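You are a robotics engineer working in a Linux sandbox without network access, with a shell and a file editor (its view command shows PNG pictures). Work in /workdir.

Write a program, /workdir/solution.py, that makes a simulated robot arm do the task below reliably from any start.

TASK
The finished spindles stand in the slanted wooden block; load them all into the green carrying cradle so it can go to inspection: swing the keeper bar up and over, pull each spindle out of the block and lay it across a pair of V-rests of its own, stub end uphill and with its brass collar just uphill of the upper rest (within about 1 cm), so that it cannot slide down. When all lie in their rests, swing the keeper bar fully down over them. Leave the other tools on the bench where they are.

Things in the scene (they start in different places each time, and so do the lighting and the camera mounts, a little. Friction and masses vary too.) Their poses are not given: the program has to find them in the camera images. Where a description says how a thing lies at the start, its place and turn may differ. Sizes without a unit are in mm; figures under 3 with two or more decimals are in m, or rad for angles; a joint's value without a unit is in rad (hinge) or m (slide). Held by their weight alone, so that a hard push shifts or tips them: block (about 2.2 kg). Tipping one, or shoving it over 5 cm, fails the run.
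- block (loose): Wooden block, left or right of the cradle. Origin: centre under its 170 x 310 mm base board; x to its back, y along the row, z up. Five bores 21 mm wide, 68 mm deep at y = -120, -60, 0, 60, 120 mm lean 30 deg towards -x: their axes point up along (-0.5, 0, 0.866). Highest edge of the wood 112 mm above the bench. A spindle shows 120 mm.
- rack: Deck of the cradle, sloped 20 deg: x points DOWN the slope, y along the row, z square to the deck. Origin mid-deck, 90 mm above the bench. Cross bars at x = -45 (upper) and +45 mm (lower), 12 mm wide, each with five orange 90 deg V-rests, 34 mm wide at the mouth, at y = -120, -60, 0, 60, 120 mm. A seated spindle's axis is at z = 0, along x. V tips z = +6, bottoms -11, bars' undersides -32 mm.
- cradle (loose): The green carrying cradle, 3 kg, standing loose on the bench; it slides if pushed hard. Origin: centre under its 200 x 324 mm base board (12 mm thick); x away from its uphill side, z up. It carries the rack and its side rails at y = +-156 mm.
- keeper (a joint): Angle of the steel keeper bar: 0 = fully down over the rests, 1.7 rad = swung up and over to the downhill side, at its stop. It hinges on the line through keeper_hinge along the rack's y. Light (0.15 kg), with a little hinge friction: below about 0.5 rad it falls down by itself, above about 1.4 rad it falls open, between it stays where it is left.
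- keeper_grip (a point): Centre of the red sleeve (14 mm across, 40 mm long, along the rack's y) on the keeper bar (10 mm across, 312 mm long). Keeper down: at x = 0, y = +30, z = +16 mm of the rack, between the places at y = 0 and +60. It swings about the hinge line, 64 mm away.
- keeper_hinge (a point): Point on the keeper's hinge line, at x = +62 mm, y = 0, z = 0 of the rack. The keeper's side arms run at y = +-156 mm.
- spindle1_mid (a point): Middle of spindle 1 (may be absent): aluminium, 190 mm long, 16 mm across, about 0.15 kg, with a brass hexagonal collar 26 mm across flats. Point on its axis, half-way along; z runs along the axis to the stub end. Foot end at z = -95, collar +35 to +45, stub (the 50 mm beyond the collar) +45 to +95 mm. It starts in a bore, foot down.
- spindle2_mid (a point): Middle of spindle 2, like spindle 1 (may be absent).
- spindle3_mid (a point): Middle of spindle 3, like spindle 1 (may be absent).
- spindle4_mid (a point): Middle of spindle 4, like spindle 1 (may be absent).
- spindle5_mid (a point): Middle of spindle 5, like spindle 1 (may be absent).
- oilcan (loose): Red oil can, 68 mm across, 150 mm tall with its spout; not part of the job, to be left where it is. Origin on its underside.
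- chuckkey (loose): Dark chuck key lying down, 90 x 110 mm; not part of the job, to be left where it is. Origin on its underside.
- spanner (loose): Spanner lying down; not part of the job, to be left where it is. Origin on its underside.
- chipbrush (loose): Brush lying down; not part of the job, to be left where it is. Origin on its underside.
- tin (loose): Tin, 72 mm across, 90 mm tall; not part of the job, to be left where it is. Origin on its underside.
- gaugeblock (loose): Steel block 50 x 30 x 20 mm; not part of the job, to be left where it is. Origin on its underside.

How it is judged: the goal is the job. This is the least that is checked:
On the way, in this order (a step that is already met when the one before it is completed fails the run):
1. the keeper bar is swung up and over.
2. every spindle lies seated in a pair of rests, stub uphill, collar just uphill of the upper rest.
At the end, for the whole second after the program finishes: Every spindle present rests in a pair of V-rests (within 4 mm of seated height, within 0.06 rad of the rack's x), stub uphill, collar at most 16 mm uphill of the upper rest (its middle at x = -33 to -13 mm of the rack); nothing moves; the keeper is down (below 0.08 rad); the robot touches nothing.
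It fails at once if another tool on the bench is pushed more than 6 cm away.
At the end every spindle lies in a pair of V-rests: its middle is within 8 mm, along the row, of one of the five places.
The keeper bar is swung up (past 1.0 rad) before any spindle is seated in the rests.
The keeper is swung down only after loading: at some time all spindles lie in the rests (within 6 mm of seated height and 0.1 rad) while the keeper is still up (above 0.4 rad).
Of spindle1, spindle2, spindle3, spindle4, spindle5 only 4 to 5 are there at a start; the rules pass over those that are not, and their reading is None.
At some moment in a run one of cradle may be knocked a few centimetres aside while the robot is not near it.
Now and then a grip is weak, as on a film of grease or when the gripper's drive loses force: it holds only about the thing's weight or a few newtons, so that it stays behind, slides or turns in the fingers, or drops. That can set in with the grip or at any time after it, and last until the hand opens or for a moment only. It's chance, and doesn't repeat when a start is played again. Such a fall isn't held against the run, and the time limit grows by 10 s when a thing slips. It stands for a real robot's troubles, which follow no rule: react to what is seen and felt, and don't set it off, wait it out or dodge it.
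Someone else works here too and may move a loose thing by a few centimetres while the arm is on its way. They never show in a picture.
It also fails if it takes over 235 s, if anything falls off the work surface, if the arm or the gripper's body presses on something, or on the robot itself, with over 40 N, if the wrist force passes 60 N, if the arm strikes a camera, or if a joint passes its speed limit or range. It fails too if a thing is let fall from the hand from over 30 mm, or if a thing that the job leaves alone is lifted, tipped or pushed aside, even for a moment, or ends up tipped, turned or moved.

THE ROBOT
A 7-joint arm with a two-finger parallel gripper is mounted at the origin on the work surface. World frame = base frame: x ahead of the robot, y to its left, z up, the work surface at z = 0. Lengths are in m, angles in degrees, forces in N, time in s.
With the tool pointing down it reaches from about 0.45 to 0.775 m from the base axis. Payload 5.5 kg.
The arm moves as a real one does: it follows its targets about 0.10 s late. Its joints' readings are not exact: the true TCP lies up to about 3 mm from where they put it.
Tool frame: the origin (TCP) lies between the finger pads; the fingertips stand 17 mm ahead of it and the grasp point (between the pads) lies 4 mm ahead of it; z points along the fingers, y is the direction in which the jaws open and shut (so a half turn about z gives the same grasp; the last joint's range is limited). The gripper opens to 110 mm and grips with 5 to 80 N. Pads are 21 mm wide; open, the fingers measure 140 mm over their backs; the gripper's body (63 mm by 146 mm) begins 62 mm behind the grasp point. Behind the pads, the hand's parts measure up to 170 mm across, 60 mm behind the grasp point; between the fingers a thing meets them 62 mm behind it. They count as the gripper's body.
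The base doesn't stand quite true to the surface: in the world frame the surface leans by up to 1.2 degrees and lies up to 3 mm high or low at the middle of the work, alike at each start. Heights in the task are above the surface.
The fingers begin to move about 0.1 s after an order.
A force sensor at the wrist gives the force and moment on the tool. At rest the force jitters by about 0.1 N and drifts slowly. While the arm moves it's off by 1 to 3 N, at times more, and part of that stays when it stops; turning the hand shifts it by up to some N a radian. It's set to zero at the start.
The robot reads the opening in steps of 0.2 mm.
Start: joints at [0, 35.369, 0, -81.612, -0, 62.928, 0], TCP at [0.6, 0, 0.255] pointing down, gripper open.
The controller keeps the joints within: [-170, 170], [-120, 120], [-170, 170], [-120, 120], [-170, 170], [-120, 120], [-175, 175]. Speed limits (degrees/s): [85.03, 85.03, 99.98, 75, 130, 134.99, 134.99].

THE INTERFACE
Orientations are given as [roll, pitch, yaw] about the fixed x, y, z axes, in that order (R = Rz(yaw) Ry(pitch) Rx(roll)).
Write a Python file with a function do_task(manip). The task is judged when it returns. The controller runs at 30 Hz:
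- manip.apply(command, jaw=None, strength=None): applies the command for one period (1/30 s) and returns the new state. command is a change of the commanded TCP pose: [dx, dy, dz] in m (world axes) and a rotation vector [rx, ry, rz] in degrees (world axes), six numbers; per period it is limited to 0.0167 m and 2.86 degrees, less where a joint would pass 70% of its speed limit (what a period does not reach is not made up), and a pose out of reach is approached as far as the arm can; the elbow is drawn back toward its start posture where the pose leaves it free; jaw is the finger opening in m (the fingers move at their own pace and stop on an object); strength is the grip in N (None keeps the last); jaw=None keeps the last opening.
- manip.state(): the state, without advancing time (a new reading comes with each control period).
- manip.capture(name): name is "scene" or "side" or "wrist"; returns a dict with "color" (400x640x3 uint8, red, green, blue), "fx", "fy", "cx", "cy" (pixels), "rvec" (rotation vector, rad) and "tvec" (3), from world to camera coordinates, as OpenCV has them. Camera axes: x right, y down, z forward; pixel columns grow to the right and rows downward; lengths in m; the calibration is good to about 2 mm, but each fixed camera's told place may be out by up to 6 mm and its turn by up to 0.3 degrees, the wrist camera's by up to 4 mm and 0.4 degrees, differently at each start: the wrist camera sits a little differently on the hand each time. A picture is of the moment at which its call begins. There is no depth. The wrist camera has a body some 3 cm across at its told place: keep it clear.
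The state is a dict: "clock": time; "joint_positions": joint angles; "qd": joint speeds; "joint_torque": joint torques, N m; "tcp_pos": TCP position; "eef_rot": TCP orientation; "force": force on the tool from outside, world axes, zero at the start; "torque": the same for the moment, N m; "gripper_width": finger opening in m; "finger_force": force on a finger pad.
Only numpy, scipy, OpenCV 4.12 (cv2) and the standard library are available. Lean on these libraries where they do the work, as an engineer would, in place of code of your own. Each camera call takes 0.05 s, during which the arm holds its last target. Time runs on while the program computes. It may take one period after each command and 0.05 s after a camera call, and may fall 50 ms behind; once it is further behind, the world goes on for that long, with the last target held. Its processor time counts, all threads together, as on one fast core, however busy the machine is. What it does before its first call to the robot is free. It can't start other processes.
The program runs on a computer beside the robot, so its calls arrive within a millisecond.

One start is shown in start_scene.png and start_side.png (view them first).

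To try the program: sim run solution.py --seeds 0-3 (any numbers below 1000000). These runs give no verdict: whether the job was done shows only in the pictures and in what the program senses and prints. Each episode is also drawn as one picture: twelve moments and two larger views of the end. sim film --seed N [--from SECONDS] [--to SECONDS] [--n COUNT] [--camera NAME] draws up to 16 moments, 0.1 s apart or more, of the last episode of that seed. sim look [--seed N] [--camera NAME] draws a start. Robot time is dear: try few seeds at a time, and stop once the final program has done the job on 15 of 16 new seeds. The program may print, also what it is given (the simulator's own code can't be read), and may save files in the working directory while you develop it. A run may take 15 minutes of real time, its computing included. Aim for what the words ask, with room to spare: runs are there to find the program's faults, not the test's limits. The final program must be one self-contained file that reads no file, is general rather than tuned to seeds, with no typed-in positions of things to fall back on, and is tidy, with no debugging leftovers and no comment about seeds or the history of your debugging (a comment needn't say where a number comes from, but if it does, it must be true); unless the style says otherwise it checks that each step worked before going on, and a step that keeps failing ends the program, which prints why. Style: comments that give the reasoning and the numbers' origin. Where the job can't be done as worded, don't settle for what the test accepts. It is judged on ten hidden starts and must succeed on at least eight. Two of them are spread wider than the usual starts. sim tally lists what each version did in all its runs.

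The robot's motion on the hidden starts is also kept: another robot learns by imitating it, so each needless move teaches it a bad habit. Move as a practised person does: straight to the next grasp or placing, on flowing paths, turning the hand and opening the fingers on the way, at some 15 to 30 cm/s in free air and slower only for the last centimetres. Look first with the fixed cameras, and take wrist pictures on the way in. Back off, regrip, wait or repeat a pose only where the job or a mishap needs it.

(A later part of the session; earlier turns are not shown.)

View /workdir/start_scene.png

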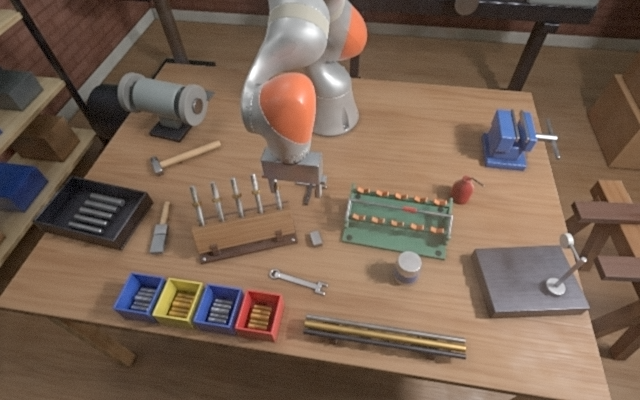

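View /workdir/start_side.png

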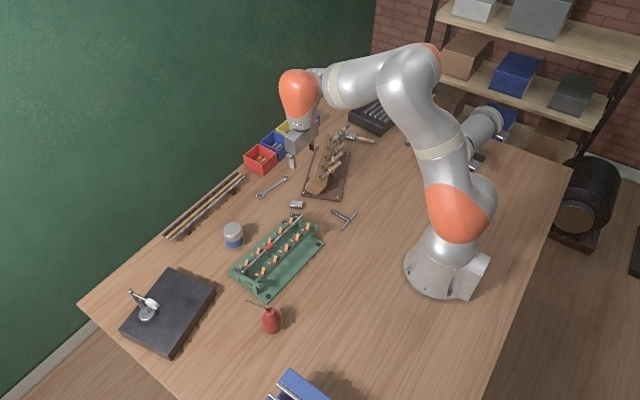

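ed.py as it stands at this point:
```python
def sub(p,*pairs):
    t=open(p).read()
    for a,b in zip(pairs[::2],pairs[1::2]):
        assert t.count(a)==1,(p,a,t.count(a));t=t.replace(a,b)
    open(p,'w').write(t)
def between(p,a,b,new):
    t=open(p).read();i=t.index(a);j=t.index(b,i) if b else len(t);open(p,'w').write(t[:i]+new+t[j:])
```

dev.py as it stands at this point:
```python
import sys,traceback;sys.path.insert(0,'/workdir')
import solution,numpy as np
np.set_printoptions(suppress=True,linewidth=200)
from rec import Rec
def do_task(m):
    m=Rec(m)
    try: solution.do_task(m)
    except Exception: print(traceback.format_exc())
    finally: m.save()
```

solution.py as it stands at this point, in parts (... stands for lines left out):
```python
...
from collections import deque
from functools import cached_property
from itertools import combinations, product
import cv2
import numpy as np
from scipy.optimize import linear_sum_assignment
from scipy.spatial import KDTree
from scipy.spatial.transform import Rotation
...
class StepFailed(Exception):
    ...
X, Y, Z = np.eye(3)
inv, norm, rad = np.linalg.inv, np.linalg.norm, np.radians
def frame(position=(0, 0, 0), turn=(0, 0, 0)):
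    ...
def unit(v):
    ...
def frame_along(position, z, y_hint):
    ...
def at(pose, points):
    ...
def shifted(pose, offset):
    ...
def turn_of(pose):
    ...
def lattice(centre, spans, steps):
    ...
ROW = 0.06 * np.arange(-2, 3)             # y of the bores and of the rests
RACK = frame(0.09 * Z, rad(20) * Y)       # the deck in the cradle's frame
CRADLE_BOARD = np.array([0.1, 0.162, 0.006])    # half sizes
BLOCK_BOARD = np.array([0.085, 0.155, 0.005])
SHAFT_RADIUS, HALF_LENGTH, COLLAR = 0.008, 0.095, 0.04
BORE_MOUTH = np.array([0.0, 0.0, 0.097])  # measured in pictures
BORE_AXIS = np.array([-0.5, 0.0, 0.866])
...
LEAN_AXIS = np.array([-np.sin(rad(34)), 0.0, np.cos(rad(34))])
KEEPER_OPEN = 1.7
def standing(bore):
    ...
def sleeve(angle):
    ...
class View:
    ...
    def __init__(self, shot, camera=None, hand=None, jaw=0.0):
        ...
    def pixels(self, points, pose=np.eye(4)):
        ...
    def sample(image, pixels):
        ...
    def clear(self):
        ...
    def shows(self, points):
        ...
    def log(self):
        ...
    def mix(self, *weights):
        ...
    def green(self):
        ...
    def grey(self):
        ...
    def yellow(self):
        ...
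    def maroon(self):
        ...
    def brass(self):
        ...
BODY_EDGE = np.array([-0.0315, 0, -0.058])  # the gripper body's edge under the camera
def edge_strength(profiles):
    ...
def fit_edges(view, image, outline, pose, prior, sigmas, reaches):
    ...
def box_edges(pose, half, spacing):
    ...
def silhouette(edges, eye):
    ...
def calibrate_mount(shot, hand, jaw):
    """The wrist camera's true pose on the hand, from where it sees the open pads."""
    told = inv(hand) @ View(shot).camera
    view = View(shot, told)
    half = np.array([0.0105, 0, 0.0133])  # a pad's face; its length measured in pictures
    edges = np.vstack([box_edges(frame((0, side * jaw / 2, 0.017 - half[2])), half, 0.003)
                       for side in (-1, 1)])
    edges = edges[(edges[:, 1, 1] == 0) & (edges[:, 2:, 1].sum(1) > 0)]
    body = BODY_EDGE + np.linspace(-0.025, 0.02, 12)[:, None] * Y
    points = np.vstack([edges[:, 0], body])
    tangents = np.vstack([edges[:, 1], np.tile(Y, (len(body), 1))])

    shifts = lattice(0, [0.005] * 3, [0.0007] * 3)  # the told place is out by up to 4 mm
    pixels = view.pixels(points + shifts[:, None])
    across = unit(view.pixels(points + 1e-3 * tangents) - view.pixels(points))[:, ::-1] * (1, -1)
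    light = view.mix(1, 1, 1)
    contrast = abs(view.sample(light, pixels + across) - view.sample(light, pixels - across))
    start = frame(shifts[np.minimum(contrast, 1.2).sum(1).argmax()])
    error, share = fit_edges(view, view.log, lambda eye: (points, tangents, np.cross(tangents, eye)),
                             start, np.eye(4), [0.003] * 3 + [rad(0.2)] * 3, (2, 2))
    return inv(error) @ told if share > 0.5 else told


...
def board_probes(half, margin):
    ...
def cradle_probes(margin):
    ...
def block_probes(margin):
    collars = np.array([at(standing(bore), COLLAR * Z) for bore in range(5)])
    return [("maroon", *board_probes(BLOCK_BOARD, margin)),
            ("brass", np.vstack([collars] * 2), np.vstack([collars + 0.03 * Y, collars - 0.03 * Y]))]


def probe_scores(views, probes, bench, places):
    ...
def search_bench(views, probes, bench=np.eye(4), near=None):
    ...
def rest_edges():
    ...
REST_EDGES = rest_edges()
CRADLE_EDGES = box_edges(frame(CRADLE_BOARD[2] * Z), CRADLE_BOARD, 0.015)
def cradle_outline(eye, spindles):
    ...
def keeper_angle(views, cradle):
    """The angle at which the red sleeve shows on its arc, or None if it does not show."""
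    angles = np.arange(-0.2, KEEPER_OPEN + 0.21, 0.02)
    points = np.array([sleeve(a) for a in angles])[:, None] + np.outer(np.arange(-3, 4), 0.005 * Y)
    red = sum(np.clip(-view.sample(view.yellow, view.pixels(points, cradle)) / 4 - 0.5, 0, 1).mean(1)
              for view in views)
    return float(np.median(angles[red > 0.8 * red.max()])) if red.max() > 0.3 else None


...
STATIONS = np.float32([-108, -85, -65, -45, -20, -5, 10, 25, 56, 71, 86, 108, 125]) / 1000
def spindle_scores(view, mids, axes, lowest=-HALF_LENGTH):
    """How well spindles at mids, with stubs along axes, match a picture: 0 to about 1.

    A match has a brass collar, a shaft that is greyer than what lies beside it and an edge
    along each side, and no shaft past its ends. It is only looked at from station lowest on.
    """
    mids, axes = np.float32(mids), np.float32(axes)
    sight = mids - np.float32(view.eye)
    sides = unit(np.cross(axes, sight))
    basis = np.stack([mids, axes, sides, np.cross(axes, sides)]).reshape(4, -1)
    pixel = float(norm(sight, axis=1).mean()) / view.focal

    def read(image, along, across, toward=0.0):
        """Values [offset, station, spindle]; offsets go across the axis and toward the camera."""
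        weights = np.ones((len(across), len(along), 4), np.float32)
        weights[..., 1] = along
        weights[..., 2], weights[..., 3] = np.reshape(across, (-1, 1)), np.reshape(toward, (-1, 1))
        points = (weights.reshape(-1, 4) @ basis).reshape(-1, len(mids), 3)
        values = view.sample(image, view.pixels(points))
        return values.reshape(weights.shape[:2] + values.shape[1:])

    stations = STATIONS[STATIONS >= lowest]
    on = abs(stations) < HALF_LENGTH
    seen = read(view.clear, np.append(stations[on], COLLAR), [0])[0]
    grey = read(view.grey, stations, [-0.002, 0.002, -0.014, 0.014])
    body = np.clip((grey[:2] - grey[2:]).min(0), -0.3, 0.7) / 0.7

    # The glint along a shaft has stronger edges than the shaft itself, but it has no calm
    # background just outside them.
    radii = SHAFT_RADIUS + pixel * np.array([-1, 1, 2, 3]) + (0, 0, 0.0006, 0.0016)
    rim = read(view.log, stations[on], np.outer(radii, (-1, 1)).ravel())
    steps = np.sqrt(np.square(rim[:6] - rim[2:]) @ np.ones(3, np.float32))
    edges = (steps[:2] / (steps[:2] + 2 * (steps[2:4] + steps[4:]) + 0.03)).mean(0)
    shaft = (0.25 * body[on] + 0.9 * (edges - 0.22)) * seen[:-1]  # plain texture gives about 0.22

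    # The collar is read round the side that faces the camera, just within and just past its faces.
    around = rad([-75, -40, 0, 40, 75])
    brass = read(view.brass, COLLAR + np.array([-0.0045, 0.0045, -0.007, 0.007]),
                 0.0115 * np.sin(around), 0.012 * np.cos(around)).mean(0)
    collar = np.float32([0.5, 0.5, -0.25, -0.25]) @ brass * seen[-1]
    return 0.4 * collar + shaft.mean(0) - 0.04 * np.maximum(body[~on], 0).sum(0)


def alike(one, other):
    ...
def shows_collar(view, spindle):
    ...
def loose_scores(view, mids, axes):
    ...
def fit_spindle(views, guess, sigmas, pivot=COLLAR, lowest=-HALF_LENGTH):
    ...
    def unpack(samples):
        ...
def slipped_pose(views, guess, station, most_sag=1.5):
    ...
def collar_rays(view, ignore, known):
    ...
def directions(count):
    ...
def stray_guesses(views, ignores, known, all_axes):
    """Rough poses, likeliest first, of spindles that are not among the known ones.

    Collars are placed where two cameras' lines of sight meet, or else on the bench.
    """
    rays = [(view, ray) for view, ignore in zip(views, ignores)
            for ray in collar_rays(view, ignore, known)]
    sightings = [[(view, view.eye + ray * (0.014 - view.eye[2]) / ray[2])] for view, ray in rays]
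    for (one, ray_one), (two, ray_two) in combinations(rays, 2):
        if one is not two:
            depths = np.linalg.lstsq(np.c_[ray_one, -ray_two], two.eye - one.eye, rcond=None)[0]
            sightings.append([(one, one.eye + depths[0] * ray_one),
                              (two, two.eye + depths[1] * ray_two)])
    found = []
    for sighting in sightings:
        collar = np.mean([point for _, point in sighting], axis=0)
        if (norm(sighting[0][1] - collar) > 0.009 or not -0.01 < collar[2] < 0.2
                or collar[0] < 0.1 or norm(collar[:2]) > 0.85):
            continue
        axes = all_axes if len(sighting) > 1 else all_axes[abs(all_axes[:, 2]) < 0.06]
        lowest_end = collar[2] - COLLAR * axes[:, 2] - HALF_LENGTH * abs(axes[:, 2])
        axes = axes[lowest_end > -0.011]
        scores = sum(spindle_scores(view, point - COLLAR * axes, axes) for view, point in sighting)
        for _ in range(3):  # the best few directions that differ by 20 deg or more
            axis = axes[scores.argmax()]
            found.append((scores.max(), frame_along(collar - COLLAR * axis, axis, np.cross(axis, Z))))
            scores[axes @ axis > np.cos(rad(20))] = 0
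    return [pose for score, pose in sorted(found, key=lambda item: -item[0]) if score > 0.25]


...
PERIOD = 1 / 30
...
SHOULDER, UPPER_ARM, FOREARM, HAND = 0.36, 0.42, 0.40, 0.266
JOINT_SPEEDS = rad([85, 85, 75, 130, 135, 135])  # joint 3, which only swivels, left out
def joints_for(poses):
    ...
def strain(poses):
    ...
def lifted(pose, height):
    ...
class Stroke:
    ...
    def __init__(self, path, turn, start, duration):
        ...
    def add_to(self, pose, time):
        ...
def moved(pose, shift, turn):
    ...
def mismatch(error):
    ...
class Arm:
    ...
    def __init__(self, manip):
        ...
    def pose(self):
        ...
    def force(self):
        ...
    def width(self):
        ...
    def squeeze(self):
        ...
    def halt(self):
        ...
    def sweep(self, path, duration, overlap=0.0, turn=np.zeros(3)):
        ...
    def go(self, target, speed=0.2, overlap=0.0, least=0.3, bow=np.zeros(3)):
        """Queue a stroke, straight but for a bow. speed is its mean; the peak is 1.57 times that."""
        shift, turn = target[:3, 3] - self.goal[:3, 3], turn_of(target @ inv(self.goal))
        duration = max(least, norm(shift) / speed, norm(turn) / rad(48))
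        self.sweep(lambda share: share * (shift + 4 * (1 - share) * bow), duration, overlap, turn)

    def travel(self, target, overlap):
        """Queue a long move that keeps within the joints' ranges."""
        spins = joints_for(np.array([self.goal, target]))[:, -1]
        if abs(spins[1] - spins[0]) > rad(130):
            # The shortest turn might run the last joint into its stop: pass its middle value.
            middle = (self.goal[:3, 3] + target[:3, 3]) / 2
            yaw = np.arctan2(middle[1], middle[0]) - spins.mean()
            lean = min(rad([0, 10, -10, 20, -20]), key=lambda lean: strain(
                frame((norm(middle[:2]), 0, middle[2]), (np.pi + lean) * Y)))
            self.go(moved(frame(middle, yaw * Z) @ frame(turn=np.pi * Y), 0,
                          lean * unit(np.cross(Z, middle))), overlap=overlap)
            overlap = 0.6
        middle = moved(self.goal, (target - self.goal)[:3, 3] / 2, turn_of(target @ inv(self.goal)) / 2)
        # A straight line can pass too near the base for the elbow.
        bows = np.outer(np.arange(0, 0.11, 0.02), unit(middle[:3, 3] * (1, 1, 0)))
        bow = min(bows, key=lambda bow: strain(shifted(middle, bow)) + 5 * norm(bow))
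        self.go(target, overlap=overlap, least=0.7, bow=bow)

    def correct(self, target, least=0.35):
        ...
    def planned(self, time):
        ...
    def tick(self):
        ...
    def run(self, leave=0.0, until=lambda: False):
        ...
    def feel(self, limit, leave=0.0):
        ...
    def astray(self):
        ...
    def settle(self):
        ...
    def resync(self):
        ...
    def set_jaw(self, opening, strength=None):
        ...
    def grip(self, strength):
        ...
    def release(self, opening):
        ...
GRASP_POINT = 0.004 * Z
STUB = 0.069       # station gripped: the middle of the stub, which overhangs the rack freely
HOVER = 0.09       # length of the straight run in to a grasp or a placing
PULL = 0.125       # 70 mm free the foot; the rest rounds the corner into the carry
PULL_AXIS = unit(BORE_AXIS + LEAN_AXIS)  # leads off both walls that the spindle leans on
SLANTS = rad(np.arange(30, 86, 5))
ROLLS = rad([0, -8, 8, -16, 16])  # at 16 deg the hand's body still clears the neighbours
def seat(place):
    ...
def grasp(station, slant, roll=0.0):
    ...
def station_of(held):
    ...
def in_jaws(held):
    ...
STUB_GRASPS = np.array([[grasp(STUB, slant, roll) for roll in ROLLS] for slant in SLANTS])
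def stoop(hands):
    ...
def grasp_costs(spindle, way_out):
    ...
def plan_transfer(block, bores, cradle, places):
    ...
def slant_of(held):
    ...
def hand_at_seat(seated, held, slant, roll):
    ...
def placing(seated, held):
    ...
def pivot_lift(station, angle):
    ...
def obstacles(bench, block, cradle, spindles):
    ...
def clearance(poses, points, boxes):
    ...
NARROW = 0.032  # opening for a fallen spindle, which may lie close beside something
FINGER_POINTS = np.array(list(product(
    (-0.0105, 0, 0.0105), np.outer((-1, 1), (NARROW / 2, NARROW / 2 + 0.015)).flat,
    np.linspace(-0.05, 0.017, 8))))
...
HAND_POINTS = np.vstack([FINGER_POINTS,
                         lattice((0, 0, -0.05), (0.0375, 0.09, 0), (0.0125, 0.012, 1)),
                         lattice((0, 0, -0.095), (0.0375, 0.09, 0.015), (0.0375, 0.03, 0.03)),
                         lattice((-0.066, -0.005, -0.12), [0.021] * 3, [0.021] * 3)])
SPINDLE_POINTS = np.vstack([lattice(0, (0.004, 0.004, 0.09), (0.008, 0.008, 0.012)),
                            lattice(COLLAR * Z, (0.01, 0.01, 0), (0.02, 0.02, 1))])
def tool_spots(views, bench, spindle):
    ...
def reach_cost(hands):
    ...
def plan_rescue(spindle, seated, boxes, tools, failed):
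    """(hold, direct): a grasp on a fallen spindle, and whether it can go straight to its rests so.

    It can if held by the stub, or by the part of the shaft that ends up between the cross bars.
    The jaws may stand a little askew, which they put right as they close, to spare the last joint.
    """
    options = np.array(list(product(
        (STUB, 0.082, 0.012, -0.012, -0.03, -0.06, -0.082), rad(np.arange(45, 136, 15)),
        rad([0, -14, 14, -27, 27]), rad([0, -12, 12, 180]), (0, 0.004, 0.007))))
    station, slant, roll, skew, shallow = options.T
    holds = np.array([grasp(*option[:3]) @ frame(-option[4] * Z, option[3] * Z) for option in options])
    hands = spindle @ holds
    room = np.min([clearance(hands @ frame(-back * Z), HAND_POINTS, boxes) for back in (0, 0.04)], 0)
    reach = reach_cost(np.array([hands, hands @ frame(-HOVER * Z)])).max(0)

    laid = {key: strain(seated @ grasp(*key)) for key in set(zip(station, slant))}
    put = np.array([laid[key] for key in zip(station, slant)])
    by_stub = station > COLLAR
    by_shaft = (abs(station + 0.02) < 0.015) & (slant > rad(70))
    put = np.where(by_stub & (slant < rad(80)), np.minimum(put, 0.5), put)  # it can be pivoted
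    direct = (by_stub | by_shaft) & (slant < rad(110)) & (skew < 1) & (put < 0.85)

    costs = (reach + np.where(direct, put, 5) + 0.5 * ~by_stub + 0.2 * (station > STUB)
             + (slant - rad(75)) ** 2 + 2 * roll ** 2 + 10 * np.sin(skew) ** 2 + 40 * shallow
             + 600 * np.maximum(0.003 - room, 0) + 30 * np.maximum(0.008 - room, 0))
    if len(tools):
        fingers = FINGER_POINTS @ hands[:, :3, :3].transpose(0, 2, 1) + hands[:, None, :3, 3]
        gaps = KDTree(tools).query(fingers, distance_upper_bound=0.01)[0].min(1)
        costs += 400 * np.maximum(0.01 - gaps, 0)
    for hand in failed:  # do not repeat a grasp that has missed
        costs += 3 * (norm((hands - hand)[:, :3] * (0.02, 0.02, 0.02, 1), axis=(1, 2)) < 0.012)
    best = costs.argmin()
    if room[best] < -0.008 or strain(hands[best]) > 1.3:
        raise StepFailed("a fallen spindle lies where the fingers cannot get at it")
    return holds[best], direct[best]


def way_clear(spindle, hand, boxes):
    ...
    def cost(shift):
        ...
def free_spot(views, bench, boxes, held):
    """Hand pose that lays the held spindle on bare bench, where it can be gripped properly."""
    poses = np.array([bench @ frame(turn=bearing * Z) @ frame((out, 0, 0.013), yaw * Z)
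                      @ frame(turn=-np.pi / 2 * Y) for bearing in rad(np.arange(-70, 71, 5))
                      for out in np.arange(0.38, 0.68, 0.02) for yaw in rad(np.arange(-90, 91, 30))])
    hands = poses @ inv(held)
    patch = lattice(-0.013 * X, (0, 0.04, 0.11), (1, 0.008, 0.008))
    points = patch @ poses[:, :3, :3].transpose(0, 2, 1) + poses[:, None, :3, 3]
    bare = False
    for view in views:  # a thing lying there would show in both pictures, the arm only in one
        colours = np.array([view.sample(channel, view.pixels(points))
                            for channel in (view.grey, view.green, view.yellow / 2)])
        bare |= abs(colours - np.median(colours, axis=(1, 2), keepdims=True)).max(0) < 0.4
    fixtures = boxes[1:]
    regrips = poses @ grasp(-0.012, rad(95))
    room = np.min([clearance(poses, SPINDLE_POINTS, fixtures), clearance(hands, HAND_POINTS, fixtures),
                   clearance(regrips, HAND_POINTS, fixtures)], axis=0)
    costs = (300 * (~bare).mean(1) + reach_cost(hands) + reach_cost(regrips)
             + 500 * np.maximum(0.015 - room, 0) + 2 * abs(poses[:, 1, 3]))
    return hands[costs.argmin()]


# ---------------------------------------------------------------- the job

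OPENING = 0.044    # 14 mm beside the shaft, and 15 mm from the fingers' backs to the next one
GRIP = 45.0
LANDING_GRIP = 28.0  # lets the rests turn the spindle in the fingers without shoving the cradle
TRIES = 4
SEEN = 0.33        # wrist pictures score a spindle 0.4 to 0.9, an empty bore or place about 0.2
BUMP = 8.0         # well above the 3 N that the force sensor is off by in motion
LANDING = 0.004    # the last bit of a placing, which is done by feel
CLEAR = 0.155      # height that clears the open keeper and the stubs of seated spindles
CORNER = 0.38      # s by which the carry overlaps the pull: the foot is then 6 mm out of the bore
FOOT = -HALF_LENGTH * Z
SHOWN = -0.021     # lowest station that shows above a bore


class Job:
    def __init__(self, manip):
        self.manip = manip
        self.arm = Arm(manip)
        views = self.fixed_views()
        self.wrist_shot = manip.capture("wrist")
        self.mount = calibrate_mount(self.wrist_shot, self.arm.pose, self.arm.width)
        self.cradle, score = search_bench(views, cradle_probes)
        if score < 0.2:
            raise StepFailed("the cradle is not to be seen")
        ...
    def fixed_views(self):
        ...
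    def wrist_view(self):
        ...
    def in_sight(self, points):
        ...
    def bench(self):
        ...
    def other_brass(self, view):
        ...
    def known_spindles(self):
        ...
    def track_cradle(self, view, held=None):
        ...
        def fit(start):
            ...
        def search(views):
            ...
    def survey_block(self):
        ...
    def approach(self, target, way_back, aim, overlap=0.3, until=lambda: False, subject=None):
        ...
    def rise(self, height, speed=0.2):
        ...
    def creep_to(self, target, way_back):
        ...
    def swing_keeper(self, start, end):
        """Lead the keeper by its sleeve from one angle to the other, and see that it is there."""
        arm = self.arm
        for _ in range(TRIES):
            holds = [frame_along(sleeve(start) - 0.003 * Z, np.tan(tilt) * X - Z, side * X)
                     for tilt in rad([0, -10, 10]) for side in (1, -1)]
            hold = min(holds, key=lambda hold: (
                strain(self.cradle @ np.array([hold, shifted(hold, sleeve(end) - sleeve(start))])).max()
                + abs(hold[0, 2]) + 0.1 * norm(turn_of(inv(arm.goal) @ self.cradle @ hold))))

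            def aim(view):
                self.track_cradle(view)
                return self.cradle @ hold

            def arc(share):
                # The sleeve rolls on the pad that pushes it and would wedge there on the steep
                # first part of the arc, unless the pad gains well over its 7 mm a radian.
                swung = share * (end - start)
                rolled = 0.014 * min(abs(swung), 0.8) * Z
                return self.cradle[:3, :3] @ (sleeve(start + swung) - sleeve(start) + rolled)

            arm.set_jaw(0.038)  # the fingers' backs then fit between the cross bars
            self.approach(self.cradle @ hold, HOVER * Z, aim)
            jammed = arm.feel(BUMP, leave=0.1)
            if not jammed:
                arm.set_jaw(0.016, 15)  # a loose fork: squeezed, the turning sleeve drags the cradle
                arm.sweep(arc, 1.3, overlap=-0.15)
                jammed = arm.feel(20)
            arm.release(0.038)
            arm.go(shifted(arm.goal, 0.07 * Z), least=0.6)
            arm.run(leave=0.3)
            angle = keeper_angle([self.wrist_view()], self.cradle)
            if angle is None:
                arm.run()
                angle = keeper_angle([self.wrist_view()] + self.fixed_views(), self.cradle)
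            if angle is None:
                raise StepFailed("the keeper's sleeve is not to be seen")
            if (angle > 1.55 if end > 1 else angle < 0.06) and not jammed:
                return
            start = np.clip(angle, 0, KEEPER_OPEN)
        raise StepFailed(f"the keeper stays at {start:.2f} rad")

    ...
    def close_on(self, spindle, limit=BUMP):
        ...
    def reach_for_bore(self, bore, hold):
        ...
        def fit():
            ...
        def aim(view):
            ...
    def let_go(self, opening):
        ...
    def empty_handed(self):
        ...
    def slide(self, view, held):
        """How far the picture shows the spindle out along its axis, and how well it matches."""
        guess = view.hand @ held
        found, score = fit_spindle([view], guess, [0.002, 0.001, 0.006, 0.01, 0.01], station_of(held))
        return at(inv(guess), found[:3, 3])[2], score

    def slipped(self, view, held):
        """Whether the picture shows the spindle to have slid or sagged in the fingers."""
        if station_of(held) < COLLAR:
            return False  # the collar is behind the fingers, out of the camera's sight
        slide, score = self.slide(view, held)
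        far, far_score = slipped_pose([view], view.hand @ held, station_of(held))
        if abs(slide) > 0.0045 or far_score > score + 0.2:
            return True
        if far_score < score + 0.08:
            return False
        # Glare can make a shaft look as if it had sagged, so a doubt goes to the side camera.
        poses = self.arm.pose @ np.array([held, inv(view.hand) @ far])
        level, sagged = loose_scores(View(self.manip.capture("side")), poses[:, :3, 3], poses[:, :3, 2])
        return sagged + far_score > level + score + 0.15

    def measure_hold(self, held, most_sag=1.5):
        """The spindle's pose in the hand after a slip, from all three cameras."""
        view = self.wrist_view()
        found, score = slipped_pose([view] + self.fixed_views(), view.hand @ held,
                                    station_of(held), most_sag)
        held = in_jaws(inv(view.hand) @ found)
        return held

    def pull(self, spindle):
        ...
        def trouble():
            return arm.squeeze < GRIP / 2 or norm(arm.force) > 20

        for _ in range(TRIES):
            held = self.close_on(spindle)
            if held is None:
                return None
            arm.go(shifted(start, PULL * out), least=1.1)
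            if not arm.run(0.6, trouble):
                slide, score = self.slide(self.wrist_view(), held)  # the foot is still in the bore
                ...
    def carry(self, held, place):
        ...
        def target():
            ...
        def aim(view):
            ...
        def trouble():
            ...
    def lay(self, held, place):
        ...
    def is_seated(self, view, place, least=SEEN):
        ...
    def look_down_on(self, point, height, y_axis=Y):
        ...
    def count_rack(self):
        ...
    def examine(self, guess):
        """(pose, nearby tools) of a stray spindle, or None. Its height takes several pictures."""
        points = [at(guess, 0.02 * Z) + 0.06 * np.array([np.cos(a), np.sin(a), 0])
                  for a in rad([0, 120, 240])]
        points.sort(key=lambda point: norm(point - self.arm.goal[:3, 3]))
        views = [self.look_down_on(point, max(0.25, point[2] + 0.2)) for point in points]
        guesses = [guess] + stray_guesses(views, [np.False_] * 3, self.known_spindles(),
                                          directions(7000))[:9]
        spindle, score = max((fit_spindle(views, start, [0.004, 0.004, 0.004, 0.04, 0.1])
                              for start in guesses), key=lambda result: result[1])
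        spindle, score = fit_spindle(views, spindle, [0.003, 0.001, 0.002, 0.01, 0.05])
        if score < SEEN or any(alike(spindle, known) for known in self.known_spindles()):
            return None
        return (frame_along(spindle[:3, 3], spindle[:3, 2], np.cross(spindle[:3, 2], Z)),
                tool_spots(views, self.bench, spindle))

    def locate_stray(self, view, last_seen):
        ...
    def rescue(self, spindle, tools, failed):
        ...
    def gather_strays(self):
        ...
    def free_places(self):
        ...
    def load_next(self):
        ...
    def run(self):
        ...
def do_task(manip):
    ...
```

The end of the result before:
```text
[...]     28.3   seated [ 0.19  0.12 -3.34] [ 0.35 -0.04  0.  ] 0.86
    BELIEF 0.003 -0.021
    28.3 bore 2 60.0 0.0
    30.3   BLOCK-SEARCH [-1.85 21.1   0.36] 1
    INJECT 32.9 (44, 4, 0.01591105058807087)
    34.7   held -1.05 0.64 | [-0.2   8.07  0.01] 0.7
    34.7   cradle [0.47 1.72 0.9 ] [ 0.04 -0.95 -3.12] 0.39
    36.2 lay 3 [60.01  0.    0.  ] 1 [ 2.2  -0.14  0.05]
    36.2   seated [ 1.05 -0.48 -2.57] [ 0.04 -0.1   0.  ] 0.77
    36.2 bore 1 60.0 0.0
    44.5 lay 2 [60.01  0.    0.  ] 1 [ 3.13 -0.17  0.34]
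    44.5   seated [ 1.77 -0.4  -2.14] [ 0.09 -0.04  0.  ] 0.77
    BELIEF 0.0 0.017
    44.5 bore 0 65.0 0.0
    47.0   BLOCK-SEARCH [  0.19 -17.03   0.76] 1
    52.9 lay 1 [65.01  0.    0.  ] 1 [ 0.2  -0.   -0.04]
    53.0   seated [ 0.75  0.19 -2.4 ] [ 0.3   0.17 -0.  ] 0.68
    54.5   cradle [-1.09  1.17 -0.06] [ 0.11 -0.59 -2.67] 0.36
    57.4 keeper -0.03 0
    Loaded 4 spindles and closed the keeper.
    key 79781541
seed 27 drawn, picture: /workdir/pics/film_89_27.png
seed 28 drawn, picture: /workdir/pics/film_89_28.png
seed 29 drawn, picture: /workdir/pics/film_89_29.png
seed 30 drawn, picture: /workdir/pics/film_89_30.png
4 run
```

```bash
cd /workdir && cp solution.py sol_before_tidy.py && cat > tidy.py <<'E'
from ed import *
sub('solution.py',
'''    error, share = fit_edges(view, view.log, lambda eye: (points, tangents, np.cross(tangents, eye)),
                             start, np.eye(4), [0.003] * 3 + [rad(0.2)] * 3, (2, 2))''',
'''    error, share = fit_edges(view, view.log,
                             lambda eye: (points, tangents, np.cross(tangents, eye)),
                             start, np.eye(4), [0.003] * 3 + [rad(0.2)] * 3, (2, 2))''',
'''    return [("maroon", *board_probes(BLOCK_BOARD, margin)),
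            ("brass", np.vstack([collars] * 2), np.vstack([collars + 0.03 * Y, collars - 0.03 * Y]))]''',
'''    beside = np.vstack([collars + 0.03 * Y, collars - 0.03 * Y])
    return [("maroon", *board_probes(BLOCK_BOARD, margin)),
            ("brass", np.vstack([collars, collars]), beside)]''',
'''    red = sum(np.clip(-view.sample(view.yellow, view.pixels(points, cradle)) / 4 - 0.5, 0, 1).mean(1)
              for view in views)''',
'''    hues = np.array([view.sample(view.yellow, view.pixels(points, cradle)) for view in views])
    red = np.clip(-hues / 4 - 0.5, 0, 1).mean(2).sum(0)''',
'''    shaft = (0.25 * body[on] + 0.9 * (edges - 0.22)) * seen[:-1]  # plain texture gives about 0.22''',
'''    # Where all steps are alike, as in plain texture, that ratio is a fifth: only more counts.
    shaft = (0.25 * body[on] + 0.9 * (edges - 0.22)) * seen[:-1]''',
'''        axes = axes[lowest_end > -0.011]
''','''        axes = axes[lowest_end > -0.011]
        if not len(axes):
            continue
''',
'''            found.append((scores.max(), frame_along(collar - COLLAR * axis, axis, np.cross(axis, Z))))''',
'''            pose = frame_along(collar - COLLAR * axis, axis, np.cross(axis, Z))
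            found.append((scores.max(), pose))''',
'''straight but for a bow. speed is its mean; the peak is 1.57 times that."""''','''straight but for a bow. speed is its mean, 2 / pi of its peak."""''',
'''        middle = moved(self.goal, (target - self.goal)[:3, 3] / 2, turn_of(target @ inv(self.goal)) / 2)''',
'''        shift, turn = (target - self.goal)[:3, 3], turn_of(target @ inv(self.goal))
        middle = moved(self.goal, shift / 2, turn / 2)''',
'''    holds = np.array([grasp(*option[:3]) @ frame(-option[4] * Z, option[3] * Z) for option in options])''',
'''    holds = np.array([grasp(*option[:3]) @ frame(-option[4] * Z, option[3] * Z)
                      for option in options])''',
'''    room = np.min([clearance(hands @ frame(-back * Z), HAND_POINTS, boxes) for back in (0, 0.04)], 0)''',
'''    room = np.minimum(clearance(hands, HAND_POINTS, boxes),
                      clearance(hands @ frame(-0.04 * Z), HAND_POINTS, boxes))''',
'''                      @ frame(turn=-np.pi / 2 * Y) for bearing in rad(np.arange(-70, 71, 5))
                      for out in np.arange(0.38, 0.68, 0.02) for yaw in rad(np.arange(-90, 91, 30))])''',
'''                      @ frame(turn=-np.pi / 2 * Y)
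                      for bearing in rad(np.arange(-70, 71, 5))
                      for out in np.arange(0.38, 0.68, 0.02)
                      for yaw in rad(np.arange(-90, 91, 30))])''',
'''    room = np.min([clearance(poses, SPINDLE_POINTS, fixtures), clearance(hands, HAND_POINTS, fixtures),
''','''    room = np.min([clearance(poses, SPINDLE_POINTS, fixtures),
                   clearance(hands, HAND_POINTS, fixtures),
''',
'''# wrist pictures score a spindle 0.4 to 0.9, an empty bore or place about 0.2''',
'''# a standing or seated spindle scores 0.4 to 0.9, an empty bore or place about 0.2''',
'''class Job:
''','''class Job:
    """What is known about the scene, and the steps of the work with their checks."""

''',
'''            hold = min(holds, key=lambda hold: (
                strain(self.cradle @ np.array([hold, shifted(hold, sleeve(end) - sleeve(start))])).max()''',
'''            chord = sleeve(end) - sleeve(start)
            hold = min(holds, key=lambda hold: (
                strain(self.cradle @ np.array([hold, shifted(hold, chord)])).max()''',
'''                arm.set_jaw(0.016, 15)  # a loose fork: squeezed, the turning sleeve drags the cradle
''','''                # A loose fork: if it is squeezed, the turning sleeve drags the cradle along.
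                arm.set_jaw(0.016, 15)
''',
'''        found, score = fit_spindle([view], guess, [0.002, 0.001, 0.006, 0.01, 0.01], station_of(held))''',
'''        found, score = fit_spindle([view], guess, [0.002, 0.001, 0.006, 0.01, 0.01],
                                   station_of(held))''',
'''        level, sagged = loose_scores(View(self.manip.capture("side")), poses[:, :3, 3], poses[:, :3, 2])''',
'''        side = View(self.manip.capture("side"))
        level, sagged = loose_scores(side, poses[:, :3, 3], poses[:, :3, 2])''',
'''        found, score = slipped_pose([view] + self.fixed_views(), view.hand @ held,
                                    station_of(held), most_sag)
        held = in_jaws(inv(view.hand) @ found)
        return held''',
'''        found, _ = slipped_pose([view] + self.fixed_views(), view.hand @ held,
                                station_of(held), most_sag)
        return in_jaws(inv(view.hand) @ found)''',
'slide, score = self.slide(self.wrist_view(), held)  # the foot','slide, _ = self.slide(self.wrist_view(), held)  # the foot',
'''        spindle, score = max((fit_spindle(views, start, [0.004, 0.004, 0.004, 0.04, 0.1])
                              for start in guesses), key=lambda result: result[1])''',
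'''        spindle, _ = max((fit_spindle(views, start, [0.004, 0.004, 0.004, 0.04, 0.1])
                          for start in guesses), key=lambda result: result[1])''',
)
E
python3 tidy.py && awk 'length>100{print FILENAME":"FNR": "length}' solution.py; python3 -m pyflakes solution.py 2>&1 | head; python3 -c "import solution" && sim run solution.py --seeds 100-103 | tee run.log; cat run.log >> final.log; sim tally | tail -2
```

```bash
cd /workdir && grep -n "^seed [0-9]*:" all.log | cut -c1-220
```

```text
solution.py:1007: 101
solution.py:1326: 101
seed 100: ran (51.81 s, 0.21 s of it while the program computed)
  peaks (forces smoothed over 0.04 s; joint_speed as a share of its limit): {'wrist_N': 7.1, 'joint_speed': 0.58}; upsets: ['cradle knocked at 16.1 s']
  printed:
    The spindle slipped on the way.
    Loaded 5 spindles and closed the keeper.
seed 101: ran (51.07 s, 0.22 s of it while the program computed)
  peaks (forces smoothed over 0.04 s; joint_speed as a share of its limit): {'wrist_N': 12.09, 'joint_speed': 0.58}; upsets: ['cradle knocked at 28.1 s']
  printed:
    Loaded 5 spindles and closed the keeper.
seed 102: ran (52.22 s, 0.2 s of it while the program computed)
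  peaks (forces smoothed over 0.04 s; joint_speed as a share of its limit): {'wrist_N': 9.53, 'joint_speed': 0.58}; upsets: ['cradle was moved 26 mm at 1.3 s', 'cradle knocked at 46.1 s']
  printed:
    Loaded 5 spindles and closed the keeper.
seed 103: ran (45.57 s, 0.22 s of it while the program computed)
  peaks (forces smoothed over 0.04 s; joint_speed as a share of its limit): {'wrist_N': 8.07, 'joint_speed': 0.58}; upsets: ['cradle was moved 18 mm at 1.0 s', 'cradle knocked at 30.8 s']
  printed:
    The spindle slipped or stuck while being drawn.
    The spindle slipped or stuck while being drawn.
    Loaded 4 spindles and closed the keeper.
seed 100 drawn, picture: /workdir/pics/film_93_100.png
seed 101 drawn, picture: /workdir/pics/film_93_101.png
seed 102 drawn, picture: /workdir/pics/film_93_102.png
seed 103 drawn, picture: /workdir/pics/film_93_103.png
4 run
version 5, inj2.py: 4 runs, on seeds 27-30; peak wrist force 28 N, highest fall 38 mm, largest shift of a thing to be left alone 0 mm
version 6, solution.py as it stands: 4 runs, on seeds 100-103; peak wrist force 12 N, highest fall 1 mm, largest shift of a thing to be left alone 6 mm
```

```text
1:seed 0: ran (12.42 s, 0.09 s of it while the program computed)
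14:seed 8: ran (11.88 s, 0.12 s of it while the program computed)
27:seed 22: ran (12.25 s, 0.12 s of it while the program computed)
44:seed 0: ran (41.1 s, 0.18 s of it while the program computed)
103:seed 22: ran (10.78 s, 0.2 s of it while the program computed)
119:seed 22: stopped at 9.32 s: the force at the wrist passed 60 N (9.32 s, 0.23 s of it while the program computed)
123:seed 8: stopped at 8.94 s: the force at the wrist passed 60 N (8.94 s, 0.23 s of it while the program computed)
127:seed 5: stopped at 9.37 s: the force at the wrist passed 60 N (9.37 s, 0.24 s of it while the program computed)
131:seed 23: stopped at 9.17 s: the force at the wrist passed 60 N (9.17 s, 0.25 s of it while the program computed)
140:seed 22: ran (57.36 s, 0.17 s of it while the program computed)
168:seed 23: ran (43.13 s, 0.18 s of it while the program computed)
198:seed 1: ran (27.76 s, 0.81 s of it while the program computed)
234:seed 3: stopped at 69.42 s: the program stopped with an error, or used up its computing time (69.42 s, 6.93 s of it while the program computed)
323:seed 8: ran (63.52 s, 3.77 s of it while the program computed)
395:seed 1: stopped at 28.32 s: the force at the wrist passed 60 N (28.32 s, 0.8 s of it while the program computed)
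425:seed 3: ran (150.48 s, 15.82 s of it while the program computed)
571:seed 8: stopped at 34.23 s: the arm or the gripper's body pressed on something with over 40 N (gripper body/arm wrist3 on rack_c23) (34.23 s, 1.77 s of it while the program computed)
621:seed 1: ran (51.83 s, 0.91 s of it while the program computed)
657:seed 2: ran (46.29 s, 0.71 s of it while the program computed)
688:seed 3: ran (45.46 s, 0.66 s of it while the program computed)
719:seed 4: ran (43.63 s, 0.62 s of it while the program computed)
741:seed 5: ran (45.18 s, 0.63 s of it while the program computed)
770:seed 6: ran (54.98 s, 0.66 s of it while the program computed)
800:seed 7: ran (44.56 s, 0.54 s of it while the program computed)
831:seed 8: ran (42.48 s, 0.57 s of it while the program computed)
871:seed 1: ran (52.66 s, 0.72 s of it while the program computed)
909:seed 3: ran (77.93 s, 1.62 s of it while the program computed)
987:seed 8: ran (54.98 s, 0.97 s of it while the program computed)
1038:seed 9: ran (58.13 s, 0.83 s of it while the program computed)
1105:seed 10: ran (44.59 s, 0.74 s of it while the program computed)
1139:seed 11: ran (53.93 s, 1.04 s of it while the program computed)
1197:seed 12: stopped at 235.01 s: out of time (235.01 s, 5.67 s of it while the program computed)
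1465:seed 13: ran (103.97 s, 2.53 s of it while the program computed)
1577:seed 14: ran (69.49 s, 1.29 s of it while the program computed)
1649:seed 10: ran (116.09 s, 3.36 s of it while the program computed)
1728:seed 11: ran (94.47 s, 2.67 s of it while the program computed)
1804:seed 12: ran (75.22 s, 1.77 s of it while the program computed)
1868:seed 13: ran (69.81 s, 1.51 s of it while the program computed)
1931:seed 15: ran (47.61 s, 0.76 s of it while the program computed)
1977:seed 16: ran (41.89 s, 0.61 s of it while the program computed)
2000:seed 17: ran (42.75 s, 0.7 s of it while the program computed)
2029:seed 18: ran (44.19 s, 0.64 s of it while the program computed)
2057:seed 19: ran (43.94 s, 0.64 s of it while the program computed)
2088:seed 20: ran (45.13 s, 0.57 s of it while the program computed)
2115:seed 21: ran (53.31 s, 0.62 s of it while the program computed)
2142:seed 22: ran (59.37 s, 0.62 s of it while the program computed)
2167:seed 23: ran (42.81 s, 0.62 s of it while the program computed)
2192:seed 24: ran (50.4 s, 0.65 s of it while the program computed)
2221:seed 25: ran (49.47 s, 0.63 s of it while the program computed)
2249:seed 26: ran (44.34 s, 0.62 s of it while the program computed)
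2301:seed 27: ran (57.33 s, 1.28 s of it while the program computed)
2355:seed 28: ran (54.78 s, 0.9 s of it while the program computed)
2403:seed 29: ran (52.8 s, 0.82 s of it while the program computed)
2449:seed 30: ran (59.6 s, 1.55 s of it while the program computed)
```

View /workdir/pics/film_93_100.png

View /workdir/pics/film_93_101.png

View /workdir/pics/film_93_102.png

View /workdir/pics/film_93_103.png

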